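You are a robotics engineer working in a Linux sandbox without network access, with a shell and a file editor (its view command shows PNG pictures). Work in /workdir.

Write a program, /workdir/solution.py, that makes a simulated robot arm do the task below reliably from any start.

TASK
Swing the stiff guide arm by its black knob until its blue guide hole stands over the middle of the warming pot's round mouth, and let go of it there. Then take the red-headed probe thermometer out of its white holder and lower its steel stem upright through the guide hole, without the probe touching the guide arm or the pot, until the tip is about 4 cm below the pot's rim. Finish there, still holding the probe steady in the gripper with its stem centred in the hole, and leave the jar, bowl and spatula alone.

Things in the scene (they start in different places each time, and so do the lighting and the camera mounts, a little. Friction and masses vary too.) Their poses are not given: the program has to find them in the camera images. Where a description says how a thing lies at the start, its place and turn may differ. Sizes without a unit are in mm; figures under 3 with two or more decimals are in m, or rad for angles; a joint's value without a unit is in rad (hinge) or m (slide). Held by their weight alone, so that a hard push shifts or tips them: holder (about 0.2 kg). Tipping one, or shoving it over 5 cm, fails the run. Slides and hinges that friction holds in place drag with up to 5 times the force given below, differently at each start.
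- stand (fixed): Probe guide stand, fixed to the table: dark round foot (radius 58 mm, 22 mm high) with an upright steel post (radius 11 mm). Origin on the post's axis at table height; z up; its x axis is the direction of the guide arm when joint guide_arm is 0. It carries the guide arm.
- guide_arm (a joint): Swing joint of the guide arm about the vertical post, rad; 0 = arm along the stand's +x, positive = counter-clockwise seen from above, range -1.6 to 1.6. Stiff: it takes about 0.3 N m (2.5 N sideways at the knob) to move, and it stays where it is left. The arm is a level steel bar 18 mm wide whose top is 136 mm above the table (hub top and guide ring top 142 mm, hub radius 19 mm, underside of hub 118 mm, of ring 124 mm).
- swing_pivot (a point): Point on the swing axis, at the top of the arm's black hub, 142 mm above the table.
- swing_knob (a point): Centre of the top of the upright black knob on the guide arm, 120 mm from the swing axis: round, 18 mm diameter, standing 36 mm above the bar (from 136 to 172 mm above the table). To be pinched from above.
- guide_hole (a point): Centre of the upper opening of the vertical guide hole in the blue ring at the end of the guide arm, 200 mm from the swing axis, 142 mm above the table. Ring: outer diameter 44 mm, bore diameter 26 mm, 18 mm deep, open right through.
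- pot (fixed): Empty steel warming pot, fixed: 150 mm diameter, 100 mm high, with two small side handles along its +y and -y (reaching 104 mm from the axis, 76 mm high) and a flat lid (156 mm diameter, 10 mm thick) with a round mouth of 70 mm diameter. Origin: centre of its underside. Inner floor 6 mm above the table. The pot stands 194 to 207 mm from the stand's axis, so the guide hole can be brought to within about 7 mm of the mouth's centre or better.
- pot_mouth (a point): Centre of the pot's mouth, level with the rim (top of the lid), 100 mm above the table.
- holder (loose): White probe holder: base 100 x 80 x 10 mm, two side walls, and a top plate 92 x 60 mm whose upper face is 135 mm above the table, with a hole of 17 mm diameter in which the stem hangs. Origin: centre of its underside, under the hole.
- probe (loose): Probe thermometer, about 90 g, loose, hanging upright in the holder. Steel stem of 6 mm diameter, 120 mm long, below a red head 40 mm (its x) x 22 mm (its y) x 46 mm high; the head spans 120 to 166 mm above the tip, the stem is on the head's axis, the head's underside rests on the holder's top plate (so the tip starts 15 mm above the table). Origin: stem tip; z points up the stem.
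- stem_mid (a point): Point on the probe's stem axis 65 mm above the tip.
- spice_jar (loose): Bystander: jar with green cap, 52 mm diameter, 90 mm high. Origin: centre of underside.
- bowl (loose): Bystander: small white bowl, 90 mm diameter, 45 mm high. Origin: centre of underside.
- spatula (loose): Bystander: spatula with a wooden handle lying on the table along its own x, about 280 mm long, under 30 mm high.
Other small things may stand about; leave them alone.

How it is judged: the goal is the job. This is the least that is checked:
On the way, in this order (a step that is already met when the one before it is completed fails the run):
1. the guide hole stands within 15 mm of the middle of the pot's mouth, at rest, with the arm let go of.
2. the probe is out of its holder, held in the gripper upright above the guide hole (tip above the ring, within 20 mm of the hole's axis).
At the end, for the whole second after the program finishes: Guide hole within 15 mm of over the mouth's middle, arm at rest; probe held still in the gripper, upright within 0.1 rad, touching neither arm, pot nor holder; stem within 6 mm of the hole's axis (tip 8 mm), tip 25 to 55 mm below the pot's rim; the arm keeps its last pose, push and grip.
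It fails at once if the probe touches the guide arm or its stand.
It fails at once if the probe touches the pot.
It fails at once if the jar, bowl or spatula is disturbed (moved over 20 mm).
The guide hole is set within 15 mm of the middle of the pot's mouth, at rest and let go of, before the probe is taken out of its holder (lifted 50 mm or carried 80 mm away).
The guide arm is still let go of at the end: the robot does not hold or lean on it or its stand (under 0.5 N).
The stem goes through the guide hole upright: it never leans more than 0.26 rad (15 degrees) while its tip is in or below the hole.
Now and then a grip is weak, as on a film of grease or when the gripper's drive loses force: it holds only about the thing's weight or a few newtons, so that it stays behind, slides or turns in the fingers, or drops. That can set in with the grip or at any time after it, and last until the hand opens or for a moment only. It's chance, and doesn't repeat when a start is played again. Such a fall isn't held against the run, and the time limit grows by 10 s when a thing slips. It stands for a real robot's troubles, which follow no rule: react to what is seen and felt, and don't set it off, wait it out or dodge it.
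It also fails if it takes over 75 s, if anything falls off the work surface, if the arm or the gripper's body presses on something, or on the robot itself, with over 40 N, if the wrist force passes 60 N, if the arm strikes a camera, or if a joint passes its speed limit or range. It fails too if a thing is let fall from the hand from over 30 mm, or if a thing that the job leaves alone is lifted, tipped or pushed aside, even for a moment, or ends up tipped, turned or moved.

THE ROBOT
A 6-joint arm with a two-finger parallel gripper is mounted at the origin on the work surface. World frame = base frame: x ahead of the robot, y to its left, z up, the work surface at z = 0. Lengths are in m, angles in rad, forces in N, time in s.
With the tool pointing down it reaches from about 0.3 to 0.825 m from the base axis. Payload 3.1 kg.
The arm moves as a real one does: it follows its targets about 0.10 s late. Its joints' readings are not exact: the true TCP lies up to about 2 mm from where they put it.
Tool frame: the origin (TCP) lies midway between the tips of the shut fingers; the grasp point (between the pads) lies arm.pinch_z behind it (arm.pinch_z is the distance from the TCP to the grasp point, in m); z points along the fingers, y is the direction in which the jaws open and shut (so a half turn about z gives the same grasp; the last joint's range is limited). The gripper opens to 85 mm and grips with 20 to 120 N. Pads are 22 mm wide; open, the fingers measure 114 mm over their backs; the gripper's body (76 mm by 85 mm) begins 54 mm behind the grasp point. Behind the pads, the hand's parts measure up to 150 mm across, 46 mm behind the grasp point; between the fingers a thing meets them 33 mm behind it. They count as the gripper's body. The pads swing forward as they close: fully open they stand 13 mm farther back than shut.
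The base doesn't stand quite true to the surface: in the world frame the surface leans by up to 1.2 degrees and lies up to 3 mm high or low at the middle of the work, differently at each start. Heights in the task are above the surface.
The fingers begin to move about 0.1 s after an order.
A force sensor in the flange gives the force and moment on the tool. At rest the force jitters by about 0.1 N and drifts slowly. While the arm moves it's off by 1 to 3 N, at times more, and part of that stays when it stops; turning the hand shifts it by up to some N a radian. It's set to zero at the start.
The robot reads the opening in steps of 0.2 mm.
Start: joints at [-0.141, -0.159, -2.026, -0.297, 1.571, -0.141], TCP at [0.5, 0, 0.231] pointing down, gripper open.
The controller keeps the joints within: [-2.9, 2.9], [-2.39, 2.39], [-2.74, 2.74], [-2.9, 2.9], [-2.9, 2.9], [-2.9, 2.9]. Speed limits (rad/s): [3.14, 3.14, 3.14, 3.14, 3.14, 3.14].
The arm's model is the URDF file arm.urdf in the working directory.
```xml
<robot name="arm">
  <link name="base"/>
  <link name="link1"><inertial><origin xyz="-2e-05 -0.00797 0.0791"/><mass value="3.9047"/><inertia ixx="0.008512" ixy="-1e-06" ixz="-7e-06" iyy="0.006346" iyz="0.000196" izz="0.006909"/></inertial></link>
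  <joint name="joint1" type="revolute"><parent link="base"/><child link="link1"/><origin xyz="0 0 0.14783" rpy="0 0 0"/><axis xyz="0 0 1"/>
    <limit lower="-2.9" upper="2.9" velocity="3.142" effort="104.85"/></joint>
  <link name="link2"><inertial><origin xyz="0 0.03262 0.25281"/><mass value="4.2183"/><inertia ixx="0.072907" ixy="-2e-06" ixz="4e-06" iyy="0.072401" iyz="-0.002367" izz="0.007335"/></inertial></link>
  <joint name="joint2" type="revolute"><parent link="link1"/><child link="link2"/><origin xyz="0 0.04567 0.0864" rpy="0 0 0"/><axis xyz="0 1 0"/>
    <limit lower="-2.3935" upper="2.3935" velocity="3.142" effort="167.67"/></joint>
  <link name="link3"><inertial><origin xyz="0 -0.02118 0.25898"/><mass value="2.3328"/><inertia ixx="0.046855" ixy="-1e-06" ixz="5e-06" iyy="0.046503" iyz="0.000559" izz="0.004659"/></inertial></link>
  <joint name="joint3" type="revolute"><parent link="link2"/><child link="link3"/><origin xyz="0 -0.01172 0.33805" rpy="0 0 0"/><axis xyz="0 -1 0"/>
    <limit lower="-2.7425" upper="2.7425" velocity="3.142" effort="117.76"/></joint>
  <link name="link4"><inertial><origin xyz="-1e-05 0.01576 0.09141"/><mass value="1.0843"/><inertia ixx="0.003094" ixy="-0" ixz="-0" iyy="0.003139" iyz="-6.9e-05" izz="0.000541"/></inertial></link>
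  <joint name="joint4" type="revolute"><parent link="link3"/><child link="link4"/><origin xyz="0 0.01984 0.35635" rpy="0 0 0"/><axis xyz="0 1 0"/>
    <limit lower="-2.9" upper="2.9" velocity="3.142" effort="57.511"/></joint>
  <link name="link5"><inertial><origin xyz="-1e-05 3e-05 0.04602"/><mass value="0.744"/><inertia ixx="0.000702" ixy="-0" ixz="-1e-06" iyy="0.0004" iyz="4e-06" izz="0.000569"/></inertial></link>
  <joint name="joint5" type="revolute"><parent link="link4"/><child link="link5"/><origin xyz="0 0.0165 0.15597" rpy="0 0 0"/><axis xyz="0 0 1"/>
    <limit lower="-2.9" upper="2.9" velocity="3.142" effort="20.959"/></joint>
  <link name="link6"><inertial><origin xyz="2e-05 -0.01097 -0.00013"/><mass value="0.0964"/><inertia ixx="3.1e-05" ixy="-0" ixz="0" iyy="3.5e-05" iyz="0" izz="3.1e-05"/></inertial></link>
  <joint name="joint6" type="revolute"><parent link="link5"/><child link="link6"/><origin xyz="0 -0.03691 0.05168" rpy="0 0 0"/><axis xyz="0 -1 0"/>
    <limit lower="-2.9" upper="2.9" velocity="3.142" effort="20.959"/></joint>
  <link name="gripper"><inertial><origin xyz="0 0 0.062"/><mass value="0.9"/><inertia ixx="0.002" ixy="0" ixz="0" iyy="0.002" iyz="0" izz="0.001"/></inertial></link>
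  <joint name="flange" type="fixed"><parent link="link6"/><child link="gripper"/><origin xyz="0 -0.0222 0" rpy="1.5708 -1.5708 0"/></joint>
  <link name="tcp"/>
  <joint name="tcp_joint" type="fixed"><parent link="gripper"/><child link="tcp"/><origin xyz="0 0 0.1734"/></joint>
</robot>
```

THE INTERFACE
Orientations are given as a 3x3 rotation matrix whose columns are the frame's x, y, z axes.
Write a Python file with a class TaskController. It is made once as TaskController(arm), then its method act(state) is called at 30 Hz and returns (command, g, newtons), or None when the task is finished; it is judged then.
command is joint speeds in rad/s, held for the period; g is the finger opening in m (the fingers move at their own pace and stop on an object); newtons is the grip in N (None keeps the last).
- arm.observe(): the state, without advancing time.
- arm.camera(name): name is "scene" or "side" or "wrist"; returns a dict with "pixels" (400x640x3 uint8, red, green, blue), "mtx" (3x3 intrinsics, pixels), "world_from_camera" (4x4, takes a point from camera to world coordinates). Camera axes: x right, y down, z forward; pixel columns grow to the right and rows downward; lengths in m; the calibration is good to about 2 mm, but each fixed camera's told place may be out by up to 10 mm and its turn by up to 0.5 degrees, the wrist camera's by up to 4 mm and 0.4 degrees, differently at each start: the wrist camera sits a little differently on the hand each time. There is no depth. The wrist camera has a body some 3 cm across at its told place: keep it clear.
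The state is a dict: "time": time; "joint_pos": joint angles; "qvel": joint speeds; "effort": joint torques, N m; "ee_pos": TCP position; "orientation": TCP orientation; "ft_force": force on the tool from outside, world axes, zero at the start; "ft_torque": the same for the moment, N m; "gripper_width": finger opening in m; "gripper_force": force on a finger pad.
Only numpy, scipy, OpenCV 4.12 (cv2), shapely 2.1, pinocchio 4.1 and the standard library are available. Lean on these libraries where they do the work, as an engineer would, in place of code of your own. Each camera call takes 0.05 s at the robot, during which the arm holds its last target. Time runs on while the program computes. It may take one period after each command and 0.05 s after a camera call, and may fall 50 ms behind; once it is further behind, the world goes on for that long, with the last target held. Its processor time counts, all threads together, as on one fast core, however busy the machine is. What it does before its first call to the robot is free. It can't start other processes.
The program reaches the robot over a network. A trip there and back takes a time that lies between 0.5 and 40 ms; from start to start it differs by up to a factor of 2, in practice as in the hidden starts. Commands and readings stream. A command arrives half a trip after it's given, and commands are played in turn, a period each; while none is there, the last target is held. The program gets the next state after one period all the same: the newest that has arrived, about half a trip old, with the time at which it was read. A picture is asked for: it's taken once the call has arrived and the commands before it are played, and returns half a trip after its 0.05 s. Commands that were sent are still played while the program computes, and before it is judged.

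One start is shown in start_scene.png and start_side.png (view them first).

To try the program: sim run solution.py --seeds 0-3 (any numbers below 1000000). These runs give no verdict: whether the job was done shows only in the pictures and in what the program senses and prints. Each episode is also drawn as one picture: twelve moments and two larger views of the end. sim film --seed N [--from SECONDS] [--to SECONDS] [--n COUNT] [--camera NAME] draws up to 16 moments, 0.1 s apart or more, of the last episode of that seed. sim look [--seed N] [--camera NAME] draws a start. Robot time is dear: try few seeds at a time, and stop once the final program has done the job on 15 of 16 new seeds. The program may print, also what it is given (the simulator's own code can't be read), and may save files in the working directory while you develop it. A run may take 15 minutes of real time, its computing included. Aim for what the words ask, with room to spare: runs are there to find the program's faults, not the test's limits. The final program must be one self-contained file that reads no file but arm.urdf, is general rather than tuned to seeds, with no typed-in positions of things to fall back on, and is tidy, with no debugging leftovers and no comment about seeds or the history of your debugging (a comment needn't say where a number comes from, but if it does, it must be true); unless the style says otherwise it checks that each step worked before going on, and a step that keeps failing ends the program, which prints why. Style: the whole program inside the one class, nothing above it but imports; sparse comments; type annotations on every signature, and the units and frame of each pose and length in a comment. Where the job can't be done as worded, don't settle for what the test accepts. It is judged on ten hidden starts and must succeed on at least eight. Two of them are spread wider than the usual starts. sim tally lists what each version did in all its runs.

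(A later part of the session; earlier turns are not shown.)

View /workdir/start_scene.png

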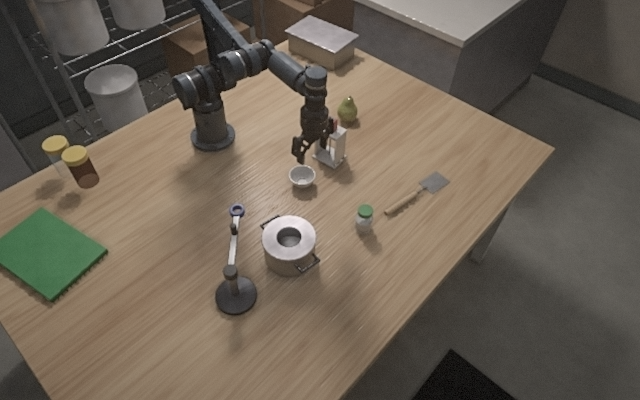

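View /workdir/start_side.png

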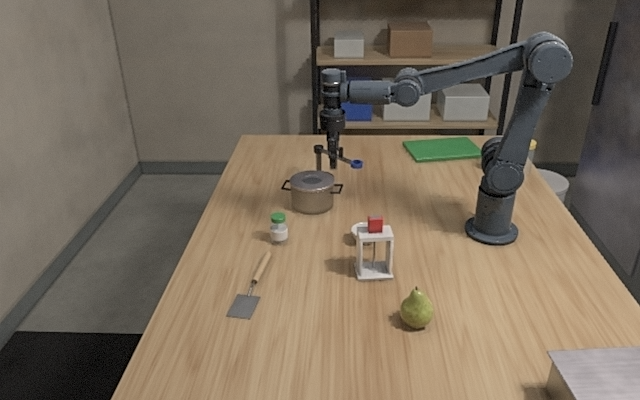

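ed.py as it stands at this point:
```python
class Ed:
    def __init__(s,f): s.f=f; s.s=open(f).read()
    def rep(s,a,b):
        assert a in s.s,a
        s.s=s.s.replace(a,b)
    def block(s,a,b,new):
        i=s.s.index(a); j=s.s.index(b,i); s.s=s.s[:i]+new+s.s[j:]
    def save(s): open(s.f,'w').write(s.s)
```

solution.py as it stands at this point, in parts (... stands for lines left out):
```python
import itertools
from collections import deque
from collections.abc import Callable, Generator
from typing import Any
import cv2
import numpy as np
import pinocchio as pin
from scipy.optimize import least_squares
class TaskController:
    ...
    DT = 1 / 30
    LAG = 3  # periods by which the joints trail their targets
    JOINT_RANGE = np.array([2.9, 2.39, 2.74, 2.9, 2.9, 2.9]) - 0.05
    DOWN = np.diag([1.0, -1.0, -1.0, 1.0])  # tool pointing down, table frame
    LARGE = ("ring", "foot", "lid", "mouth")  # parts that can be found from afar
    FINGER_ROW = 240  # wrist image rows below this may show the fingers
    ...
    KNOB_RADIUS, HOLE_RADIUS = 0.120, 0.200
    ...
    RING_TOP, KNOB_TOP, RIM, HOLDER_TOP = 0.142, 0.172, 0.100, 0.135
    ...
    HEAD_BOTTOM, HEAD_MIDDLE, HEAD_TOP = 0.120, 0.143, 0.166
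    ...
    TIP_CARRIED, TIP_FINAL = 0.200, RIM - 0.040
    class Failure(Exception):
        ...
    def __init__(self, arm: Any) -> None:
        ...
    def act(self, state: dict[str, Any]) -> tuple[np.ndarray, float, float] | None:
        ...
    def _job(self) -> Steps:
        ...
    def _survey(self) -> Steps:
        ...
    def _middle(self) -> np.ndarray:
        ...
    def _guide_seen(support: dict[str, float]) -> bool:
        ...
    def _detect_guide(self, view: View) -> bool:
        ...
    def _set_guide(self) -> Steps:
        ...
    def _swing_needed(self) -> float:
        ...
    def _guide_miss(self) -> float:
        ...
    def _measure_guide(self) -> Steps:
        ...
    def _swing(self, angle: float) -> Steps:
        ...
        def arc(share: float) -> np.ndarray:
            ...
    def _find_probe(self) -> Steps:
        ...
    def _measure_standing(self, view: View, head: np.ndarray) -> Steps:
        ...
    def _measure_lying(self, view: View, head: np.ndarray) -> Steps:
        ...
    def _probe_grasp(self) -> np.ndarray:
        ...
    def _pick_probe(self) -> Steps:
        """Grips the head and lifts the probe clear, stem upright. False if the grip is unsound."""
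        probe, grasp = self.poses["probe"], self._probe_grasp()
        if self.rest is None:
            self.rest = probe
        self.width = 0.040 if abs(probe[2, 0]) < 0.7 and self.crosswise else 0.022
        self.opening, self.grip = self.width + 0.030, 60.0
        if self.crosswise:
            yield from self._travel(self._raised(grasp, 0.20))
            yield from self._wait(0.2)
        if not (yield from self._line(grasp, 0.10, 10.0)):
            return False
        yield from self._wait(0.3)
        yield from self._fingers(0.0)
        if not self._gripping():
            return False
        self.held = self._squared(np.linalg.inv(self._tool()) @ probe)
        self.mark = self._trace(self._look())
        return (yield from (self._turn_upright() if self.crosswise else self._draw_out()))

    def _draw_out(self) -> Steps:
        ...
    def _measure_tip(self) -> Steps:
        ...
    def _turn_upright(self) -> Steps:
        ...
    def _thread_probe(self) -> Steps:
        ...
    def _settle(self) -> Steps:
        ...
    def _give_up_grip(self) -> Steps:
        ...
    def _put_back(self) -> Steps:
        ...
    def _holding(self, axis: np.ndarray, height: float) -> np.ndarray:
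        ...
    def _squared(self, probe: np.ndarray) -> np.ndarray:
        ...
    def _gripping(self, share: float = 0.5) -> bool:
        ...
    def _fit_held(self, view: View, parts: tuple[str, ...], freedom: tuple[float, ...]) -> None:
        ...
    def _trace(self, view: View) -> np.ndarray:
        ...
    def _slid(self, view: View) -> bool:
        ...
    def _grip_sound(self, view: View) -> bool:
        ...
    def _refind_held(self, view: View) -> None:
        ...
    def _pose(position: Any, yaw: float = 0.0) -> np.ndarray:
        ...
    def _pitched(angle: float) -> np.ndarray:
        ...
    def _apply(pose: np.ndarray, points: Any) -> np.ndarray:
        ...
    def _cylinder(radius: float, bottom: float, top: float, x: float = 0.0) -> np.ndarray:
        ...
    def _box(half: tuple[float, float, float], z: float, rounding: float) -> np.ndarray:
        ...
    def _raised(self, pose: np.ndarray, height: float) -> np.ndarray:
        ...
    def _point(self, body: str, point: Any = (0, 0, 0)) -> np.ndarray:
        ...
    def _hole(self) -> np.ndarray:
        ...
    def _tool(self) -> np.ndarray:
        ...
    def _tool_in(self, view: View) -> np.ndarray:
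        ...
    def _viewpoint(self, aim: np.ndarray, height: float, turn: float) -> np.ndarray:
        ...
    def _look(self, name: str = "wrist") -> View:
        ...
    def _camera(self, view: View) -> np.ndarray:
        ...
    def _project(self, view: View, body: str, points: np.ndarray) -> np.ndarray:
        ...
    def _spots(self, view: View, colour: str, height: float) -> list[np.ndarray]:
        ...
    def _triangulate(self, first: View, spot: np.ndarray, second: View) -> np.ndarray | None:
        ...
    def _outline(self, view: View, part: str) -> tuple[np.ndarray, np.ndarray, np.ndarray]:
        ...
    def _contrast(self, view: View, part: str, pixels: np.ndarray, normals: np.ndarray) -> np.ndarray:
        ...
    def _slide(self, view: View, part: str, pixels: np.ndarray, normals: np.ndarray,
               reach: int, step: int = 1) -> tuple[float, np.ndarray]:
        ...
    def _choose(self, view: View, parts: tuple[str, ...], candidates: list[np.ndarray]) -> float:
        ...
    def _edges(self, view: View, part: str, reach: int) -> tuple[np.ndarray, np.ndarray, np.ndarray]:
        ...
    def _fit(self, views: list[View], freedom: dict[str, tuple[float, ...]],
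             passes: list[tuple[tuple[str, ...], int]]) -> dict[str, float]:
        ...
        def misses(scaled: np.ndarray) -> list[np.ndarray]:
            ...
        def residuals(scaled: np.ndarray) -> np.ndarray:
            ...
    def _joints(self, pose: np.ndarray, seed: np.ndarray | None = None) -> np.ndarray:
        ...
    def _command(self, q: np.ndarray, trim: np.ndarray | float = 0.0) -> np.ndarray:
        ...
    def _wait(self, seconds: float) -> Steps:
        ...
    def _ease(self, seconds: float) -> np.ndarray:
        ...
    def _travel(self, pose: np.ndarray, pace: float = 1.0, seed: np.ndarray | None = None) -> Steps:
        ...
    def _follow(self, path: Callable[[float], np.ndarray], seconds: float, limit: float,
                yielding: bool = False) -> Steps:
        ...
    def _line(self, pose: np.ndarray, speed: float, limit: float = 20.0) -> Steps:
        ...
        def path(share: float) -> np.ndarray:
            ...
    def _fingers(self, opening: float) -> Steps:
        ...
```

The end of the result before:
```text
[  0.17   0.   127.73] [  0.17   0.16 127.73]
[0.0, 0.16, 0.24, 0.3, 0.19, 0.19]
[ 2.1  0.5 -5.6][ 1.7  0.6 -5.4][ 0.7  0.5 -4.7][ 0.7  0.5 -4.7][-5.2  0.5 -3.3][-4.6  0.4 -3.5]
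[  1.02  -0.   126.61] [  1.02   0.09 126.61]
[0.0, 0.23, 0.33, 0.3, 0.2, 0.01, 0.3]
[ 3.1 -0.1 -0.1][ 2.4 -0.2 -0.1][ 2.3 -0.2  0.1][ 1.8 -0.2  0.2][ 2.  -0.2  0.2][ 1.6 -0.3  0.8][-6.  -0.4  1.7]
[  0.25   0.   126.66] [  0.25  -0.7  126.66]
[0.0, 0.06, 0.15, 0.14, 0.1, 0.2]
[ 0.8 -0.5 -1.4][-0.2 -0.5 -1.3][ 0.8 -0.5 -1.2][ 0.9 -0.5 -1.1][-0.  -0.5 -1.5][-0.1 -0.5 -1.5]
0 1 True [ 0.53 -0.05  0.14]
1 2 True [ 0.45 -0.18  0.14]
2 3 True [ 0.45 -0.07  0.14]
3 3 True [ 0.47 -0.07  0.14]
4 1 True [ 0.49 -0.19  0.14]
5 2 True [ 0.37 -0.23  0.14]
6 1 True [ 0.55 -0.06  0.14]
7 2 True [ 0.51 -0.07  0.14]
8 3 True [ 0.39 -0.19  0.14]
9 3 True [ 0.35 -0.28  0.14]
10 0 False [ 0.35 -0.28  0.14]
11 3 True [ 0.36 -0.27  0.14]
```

```bash
cd /workdir; python3 - <<'E'
from ed import Ed
e=Ed('solution.py')
e.rep('else 1.5)','else 1.2)')
e.rep('''        if not self._gripping():
            return False
        self.held = self._squared(np.linalg.inv(self._tool()) @ probe)
''','''        self.held = self._squared(np.linalg.inv(self._tool()) @ probe)
        if not self._gripping():
            return False
''')
e.save()
E
cat solution.py devtail.py > dev.py; sim run dev.py --seeds 1,2,4,10
```

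```text
seed 1: ran (31.85 s, 0.12 s of it while the program computed)
  peaks (forces smoothed over 0.04 s; joint_speed as a share of its limit): {'wrist_N': 28.37, 'joint_speed': 0.7}
  printed:
    0.0 fit[0] ring=0.98 foot=0.92 lid=1.00 mouth=1.00 | stand:[ 618.7 -284.8    0. ][  0.   -0.  148.1] pot:[587.2 -88.2   0. ][  0.  -0. 105.]
    2.0 fit[1] ring=1.00 foot=0.95 lid=1.00 mouth=1.00 | stand:[ 610.4 -277.3    0. ][  0.   -0.  148.8] pot:[582.8 -83.4   0. ][ 0. -0. 99.] table:[ 0.   0.  -6.9][ 0. -0.  0.]
    6.2 fit[1, 2, 3] ring=1.00 foot=0.83 lid=0.99 mouth=1.00 knob=0.73 hub=0.52 | mount:[ 0.6 -0.   0.2][0.07 0.18 0.03] table:[0.  0.  3.6][0.43 0.73 0.  ] stand:[ 609.8 -279.9    0. ][  0.    -0.   148.53] pot:[581.5 -85.8   0. ][ 0. -0. 99.]
    swing -50.2 Fmax [16.9  8.2 26.6] grip 4.0 33.0
    14.8 fit[4] ring=1.00 hub=0.48 | stand:[ 610.1 -279.8    0. ][ 0.   -0.   98.92]
    miss 4.3 tangential -1.9
    tri [0.5831 0.2521 0.1642]
    17.1 fit[8] head=0.98 panel=0.97 | probe:[583.1 251.2  11.3][ 0.   -0.   21.19]
    18.9 fit[8, 9, 10] head=0.97 panel=0.97 | probe:[582.4 251.6  14. ][ 0.   -0.   21.45]
    21.7 slid[12] False px 0.06 w 21.3 F 61 held [  0.4   0.  126.6] tip-hole [   3.2  333.8 -101.9]
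    23.4 slid[13] False px 0.42 w 21.3 F 61 held [  0.4   0.  126.6] tip-hole [  3.4 332.2  28.5]
    24.1 fit[14] head=0.52 panel=0.98 tip=0.78 | probe:[572.5 249.2 200.6][-0.11  0.34 21.77]
    24.1 slid[14] False px 0.19 w 21.3 F 61 held [ -1.9  -0.2 126.5] tip-hole [ -6.6 331.4  58.6]
    25.6 slid[15] False px 0.35 w 21.3 F 61 held [ -1.9  -0.2 126.5] tip-hole [ 0.2 -1.1 58.8]
    25.6 fit[15] ring=0.98 | stand:[ 610.2 -280.2    0. ][ 0.   -0.   98.91]
    27.1 slid[16] False px 0.34 w 21.3 F 61 held [ -1.9  -0.2 126.5] tip-hole [-0.  -0.5 17.7]
    27.1 fit[16] ring=0.97 | stand:[ 610.  -280.3    0. ][ 0.   -0.   98.96]
    28.9 slid[17] False px 0.29 w 21.3 F 61 held [ -1.9  -0.2 126.5] tip-hole [ -0.2  -0.8 -36.4]
    30.5 slid[18] False px 0.28 w 21.3 F 61 held [ -1.9  -0.2 126.5] tip-hole [ -0.   -0.5 -83.1]
    saved 86668 t 30.4917
seed 2: ran (31.84 s, 0.23 s of it while the program computed)
  peaks (forces smoothed over 0.04 s; joint_speed as a share of its limit): {'wrist_N': 12.86, 'joint_speed': 0.7}
  printed:
    0.0 fit[0] ring=0.88 foot=0.89 lid=0.94 mouth=1.00 | stand:[ 577.7 -249.3    0. ][  0.    -0.   127.55] pot:[580.2 -47.6   0. ][ 0. -0. 84.]
    2.0 fit[1] ring=0.00 foot=0.02 lid=0.00 mouth=0.09 | stand:[ 173.5 -502.7    0. ][   0.      0.   -114.03] pot:[ 284.  -673.5    0. ][  0.   0. -60.] table:[ 0.   0.  -0.2][ 0. -0.  0.]
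    2.0 fit[1] ring=1.00 foot=0.81 lid=0.98 mouth=1.00 | stand:[ 572.2 -255.7    0. ][  0.   -0.  127.5] pot:[581.  -57.6   0. ][ 0. -0. 90.] table:[ 0.   0.  -8.3][ 0. -0.  0.]
    6.3 fit[1, 2, 3] ring=1.00 foot=0.81 lid=0.99 mouth=1.00 knob=0.64 hub=0.62 | mount:[-2.6 -1.4 -0.2][ 0.   -0.04 -0.  ] table:[ 0.   0.  -7.1][ 1.04 -0.09 -0.  ] stand:[ 572.6 -252.8    0. ][  0.   -0.  126.8] pot:[582.9 -53.5   0. ][ 0. -0. 90.]
    swing -39.8 Fmax [14.2  2.8  8.8] grip 2.0 34.0
    14.4 fit[4] ring=1.00 hub=0.56 | stand:[ 572.6 -252.5    0. ][ 0.   -0.   87.77]
    miss 2.7 tangential -2.6
    tri [0.5723 0.3202 0.1606]
    16.7 fit[8] head=0.91 panel=1.00 | probe:[571.6 321.1  13.3][  0.    -0.   152.37]
    18.8 fit[8, 9, 10] head=0.93 panel=1.00 | probe:[571.7 322.   16. ][  0.    -0.   152.29]
    21.6 slid[12] False px 0.11 w 21.3 F 61 held [ -0.1   0.  126.4] tip-hole [  -9.6  375.  -100. ]
    23.2 slid[13] False px 0.18 w 21.3 F 61 held [ -0.1   0.  126.4] tip-hole [ -9.3 373.6  30.4]
    23.9 fit[14] head=0.62 panel=1.00 tip=0.81 | probe:[564.9 325.7 200.3][  0.22  -0.02 152.11]
    23.9 slid[14] False px 0.40 w 21.3 F 61 held [ -0.9  -0.4 126.6] tip-hole [-15.5 378.4  58.2]
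    25.6 slid[15] False px 0.46 w 21.3 F 60 held [ -0.9  -0.4 126.6] tip-hole [ 0.2 -0.9 58.9]
    25.6 fit[15] ring=0.98 | stand:[ 572.7 -252.2    0. ][ 0.   -0.   87.74]
    27.1 slid[16] False px 0.40 w 21.3 F 60 held [ -0.9  -0.4 126.6] tip-hole [-0.1 -0.7 18.1]
    27.1 fit[16] ring=0.98 | stand:[ 572.7 -252.2    0. ][ 0.   -0.   87.76]
    28.9 slid[17] False px 0.43 w 21.3 F 60 held [ -0.9  -0.4 126.6] tip-hole [  0.    0.1 -36.2]
    30.5 slid[18] False px 0.31 w 21.3 F 60 held [ -0.9  -0.4 126.6] tip-hole [ -0.   -0.2 -83.1]
    saved 89219 t 30.4833
seed 4: stopped at 75.00 s: out of time (75.0 s, 2.11 s of it while the program computed)
  peaks (forces smoothed over 0.04 s; joint_speed as a share of its limit): {'wrist_N': 16.66, 'joint_speed': 0.71}
  printed:
    0.0 fit[0] ring=0.70 foot=0.86 lid=0.77 mouth=1.00 | stand:[ 602.  -325.6    0. ][  0.    -0.   134.24] pot:[ 644.5 -129.8    0. ][ 0. -0. 78.]
    2.1 fit[1] ring=1.00 foot=0.95 lid=0.98 mouth=1.00 | stand:[ 614.3 -326.1    0. ][  0.    -0.   134.93] pot:[ 658.8 -133.6    0. ][ 0. -0. 78.] table:[ 0.   0.  -6.4][ 0. -0.  0.]
    6.3 fit[1, 2, 3] ring=1.00 foot=0.85 lid=0.97 mouth=1.00 knob=0.91 hub=0.44 | mount:[-1.7  1.9  0.4][0.03 0.13 0.07] table:[0. 0. 1.][0.45 0.38 0.  ] stand:[ 612.5 -325.2    0. ][  0.   -0.  134.7] pot:[ 656.5 -132.5    0. ][ 0. -0. 78.]
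    swing -57.6 Fmax [13.6  8.3 19.1] grip 5.0 34.0
    15.2 fit[4] ring=1.00 hub=0.56 | stand:[ 612.7 -325.5    0. ][ 0.   -0.   77.92]
    miss 3.2 tangential -2.5
    tri [0.6534 0.2742 0.1559]
    17.4 fit[8] head=0.92 panel=1.00 | probe:[652.2 274.6  10.8][ 0.   -0.    1.83]
    19.3 fit[8, 9, 10] head=0.93 panel=0.99 | probe:[651.9 274.4  10.8][ 0.   -0.    1.44]
    22.1 slid[12] False px 0.14 w 21.3 F 61 held [  0.9  -0.  126.3] tip-hole [  -2.8  405.  -104.9]
    23.7 slid[13] False px 0.11 w 21.3 F 61 held [  0.9  -0.  126.3] tip-hole [ -2.4 403.1  25.3]
    24.4 fit[14] head=0.64 panel=0.83 tip=0.59 | probe:[640.8 275.6 199.5][-0.13  0.32  1.65]
    24.4 slid[14] False px 0.24 w 21.3 F 61 held [ -1.9  -0.1 127.6] tip-hole [-13.8 405.5  57.4]
    26.1 slid[15] True px 2.00 w 21.3 F 61 held [ -1.9  -0.1 127.6] tip-hole [ 0.1 -1.  58.7]
    GIVE UP GRIP 26.0917
    26.1 fit[16] head=0.75 panel=0.88 | probe:[ 658.6 -130.3  196.3][-0.1  -2.12  1.41]
    28.1 fit[17] head=0.81 panel=0.89 tip=0.45 | probe:[637.7 279.6 205.6][0.37 1.83 2.22]
    28.1 slid[17] True px 3.45 w 21.3 F 61 held [ -2.4  -0.2 129. ] tip-hole [-16.8 409.8  63.7]
    28.1 fit[18] head=0.75 panel=0.86 | probe:[640.7 278.9 205.6][0.38 1.12 2.13]
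    29.6 fit[19] head=0.67 panel=0.83 tip=0.62 | probe:[640.6 277.3 200.4][-0.05  0.71  2.39]
    29.6 slid[19] True px 1.71 w 21.3 F 61 held [ -2.1  -0.1 128.4] tip-hole [-13.9 407.2  58.4]
    29.6 fit[20] head=0.70 panel=0.86 | probe:[642.5 277.5 200.3][-0.02  0.02  2.44]
    31.1 fit[21] head=0.75 panel=0.83 tip=0.61 | probe:[641.1 277.1 200.3][-0.07  0.62  2.49]
    31.1 slid[21] False px 0.81 w 21.3 F 61 held [ -2.1  -0.  128.6] tip-hole [-13.4 407.   58.3]
    tri [0.6559 0.2735 0.1557]
    38.2 fit[25] head=0.88 panel=1.00 | probe:[654.8 274.2  10.9][ 0.   -0.    4.47]
    40.0 fit[25, 26, 27] head=0.92 panel=1.00 | probe:[654.5 273.9  11. ][ 0.   -0.    4.15]
    42.9 slid[29] False px 0.03 w 21.3 F 61 held [  0.8   0.  126.4] tip-hole [  -0.5  405.1 -104.7]
    44.5 slid[30] False px 0.27 w 21.3 F 61 held [  0.8   0.  126.4] tip-hole [ -0.3 403.6  25.5]
    45.2 fit[31] head=0.69 panel=0.84 tip=0.64 | probe:[640.6 276.1 198.9][-0.19  0.17  4.52]
    45.2 slid[31] False px 0.19 w 21.3 F 61 held [ -1.7   0.  128.2] tip-hole [-13.9 406.   56.8]
    46.9 slid[32] False px 1.15 w 21.3 F 61 held [ -1.7   0.  128.2] tip-hole [ 0.1 -0.9 58.7]
    46.9 fit[32] ring=0.97 | stand:[ 612.4 -325.9    0. ][ 0.   -0.   77.95]
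    48.3 slid[33] True px 1.35 w 21.3 F 61 held [ -1.7   0.  128.2] tip-hole [-0.1 -0.  18.4]
    GIVE UP GRIP 48.3167
    48.3 fit[34] head=0.62 panel=0.81 | probe:[ 657.  -130.   160.1][ 0.1  -1.07  4.54]
    50.7 fit[35] head=0.67 panel=0.86 tip=0.58 | probe:[639.3 278.5 201.9][0.21 0.96 4.83]
    50.7 slid[35] True px 1.63 w 21.3 F 61 held [ -1.8   0.  128.4] tip-hole [-14.9 409.   60. ]
    50.7 fit[36] head=0.72 panel=0.88 | probe:[641.6 278.1 201.7][0.22 0.33 4.73]
    52.1 fit[37] head=0.77 panel=0.86 tip=0.61 | probe:[640.7 277.4 199.8][0.   0.67 4.65]
    52.1 slid[37] False px 0.89 w 21.3 F 61 held [ -2.1  -0.  128.6] tip-hole [-13.5 407.8  57.8]
    tri [0.6561 0.2741 0.1558]
    59.2 fit[41] head=0.88 panel=1.00 | probe:[655.  274.7  10.7][ 0.   -0.    5.32]
    61.1 fit[41, 42, 43] head=0.93 panel=1.00 | probe:[654.7 274.4  11. ][ 0.   -0.    5.15]
    63.9 slid[45] False px 0.24 w 21.3 F 60 held [  0.8   0.  126.3] tip-hole [   0.4  405.5 -104.6]
    65.5 slid[46] False px 0.57 w 21.3 F 60 held [  0.8   0.  126.3] tip-hole [  0.9 403.4  25.5]
    66.2 fit[47] head=0.70 panel=0.81 tip=0.64 | probe:[641.  274.9 198.9][-0.25  0.17  5.29]
    66.2 slid[47] False px 0.70 w 21.3 F 60 held [ -1.7   0.2 128.1] tip-hole [-13.2 405.2  56.8]
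    67.9 slid[48] True px 2.03 w 21.3 F 60 held [ -1.7   0.2 128.1] tip-hole [ 0.1 -1.2 58.7]
    GIVE UP GRIP 67.8917
    67.9 fit[49] head=0.69 panel=0.91 | probe:[ 656.5 -130.9  198. ][-0.04 -1.25  5.07]
    70.0 fit[50] head=0.70 panel=0.84 tip=0.53 | probe:[639.7 278.8 204.5][0.3  0.98 5.73]
    70.0 slid[50] True px 2.48 w 21.3 F 60 held [ -1.9   0.1 128.7] tip-hole [-14.5 409.3  62.6]
    70.0 fit[51] head=0.70 panel=0.83 | probe:[642.1 278.4 204.1][0.3  0.35 5.66]
    71.4 fit[52] head=0.61 panel=0.84 tip=0.62 | probe:[640.8 276.9 200.6][0.03 0.67 5.81]
    71.4 slid[52] False px 1.04 w 21.3 F 60 held [ -1.9   0.1 128.5] tip-hole [-13.3 407.3  58.6]
seed 10: ran (33.02 s, 0.12 s of it while the program computed)
  peaks (forces smoothed over 0.04 s; joint_speed as a share of its limit): {'wrist_N': 21.42, 'joint_speed': 0.7}
  printed:
    1.8 fit[1] ring=1.00 foot=0.47 lid=0.98 mouth=1.00 | stand:[ 559.8 -308.2    0. ][  0.    -0.   135.93] pot:[ 623.  -118.5    0. ][ 0. -0. 72.] table:[ 0.  0. -9.][ 0. -0.  0.]
    5.9 fit[1, 2, 3] ring=0.99 foot=0.73 lid=0.95 mouth=1.00 knob=0.79 hub=0.62 | mount:[ 0.1 -1.   0.1][-0.04  0.23  0.36] table:[0.  0.  0.2][0.72 0.54 0.  ] stand:[ 557.8 -310.5    0. ][  0.    -0.   135.45] pot:[ 621.8 -120.5    0. ][ 0. -0. 72.]
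    swing -64.1 Fmax [ 6.5 11.6 21.2] grip 2.0 34.0
    15.2 fit[4] ring=1.00 hub=0.59 | stand:[ 557.8 -310.6    0. ][ 0.   -0.   71.98]
    miss 2.1 tangential -2.0
    tri [0.4472 0.2311 0.1633]
    17.5 fit[8] head=0.97 panel=1.00 | probe:[446.6 232.3  12.5][  0.    -0.   152.64]
    19.7 fit[8, 9, 10] head=0.93 panel=0.98 | probe:[446.7 233.4  16.4][  0.    -0.   152.26]
    22.4 slid[12] False px 0.06 w 21.3 F 60 held [  0.3   0.  126.5] tip-hole [-172.9  353.1  -99.4]
    24.1 slid[13] False px 0.07 w 21.3 F 60 held [  0.3   0.  126.5] tip-hole [-173.5  353.7   31.5]
    24.8 fit[14] head=0.59 panel=0.56 tip=0.80 | probe:[439.6 237.5 198.9][  0.2  -0.3 152.1]
    24.8 slid[14] False px 0.20 w 21.3 F 60 held [ -0.7  -0.5 126.7] tip-hole [-180.   357.8   56.9]
    26.5 slid[15] False px 0.18 w 21.3 F 60 held [ -0.7  -0.5 126.7] tip-hole [-0.7 -2.5 57.5]
    26.5 fit[15] ring=0.97 | stand:[ 557.9 -310.4    0. ][ 0.   -0.   71.97]
    28.0 slid[16] False px 0.16 w 21.3 F 60 held [ -0.7  -0.5 126.7] tip-hole [-0.2  0.5 17.6]
    28.0 fit[16] ring=0.98 | stand:[ 557.9 -310.3    0. ][ 0.   -0.   71.97]
    29.7 slid[17] False px 0.20 w 21.3 F 60 held [ -0.7  -0.5 126.7] tip-hole [ -0.    0.9 -36.7]
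    31.7 slid[18] False px 0.31 w 21.3 F 60 held [ -0.7  -0.5 126.7] tip-hole [  0.1   0.9 -83.5]
    saved 95463 t 31.6583
seed 1 drawn, picture: /workdir/pics/film_13_1.png
seed 2 drawn, picture: /workdir/pics/film_13_2.png
seed 4 drawn, picture: /workdir/pics/film_13_4.png
seed 10 drawn, picture: /workdir/pics/film_13_10.png
4 run
```

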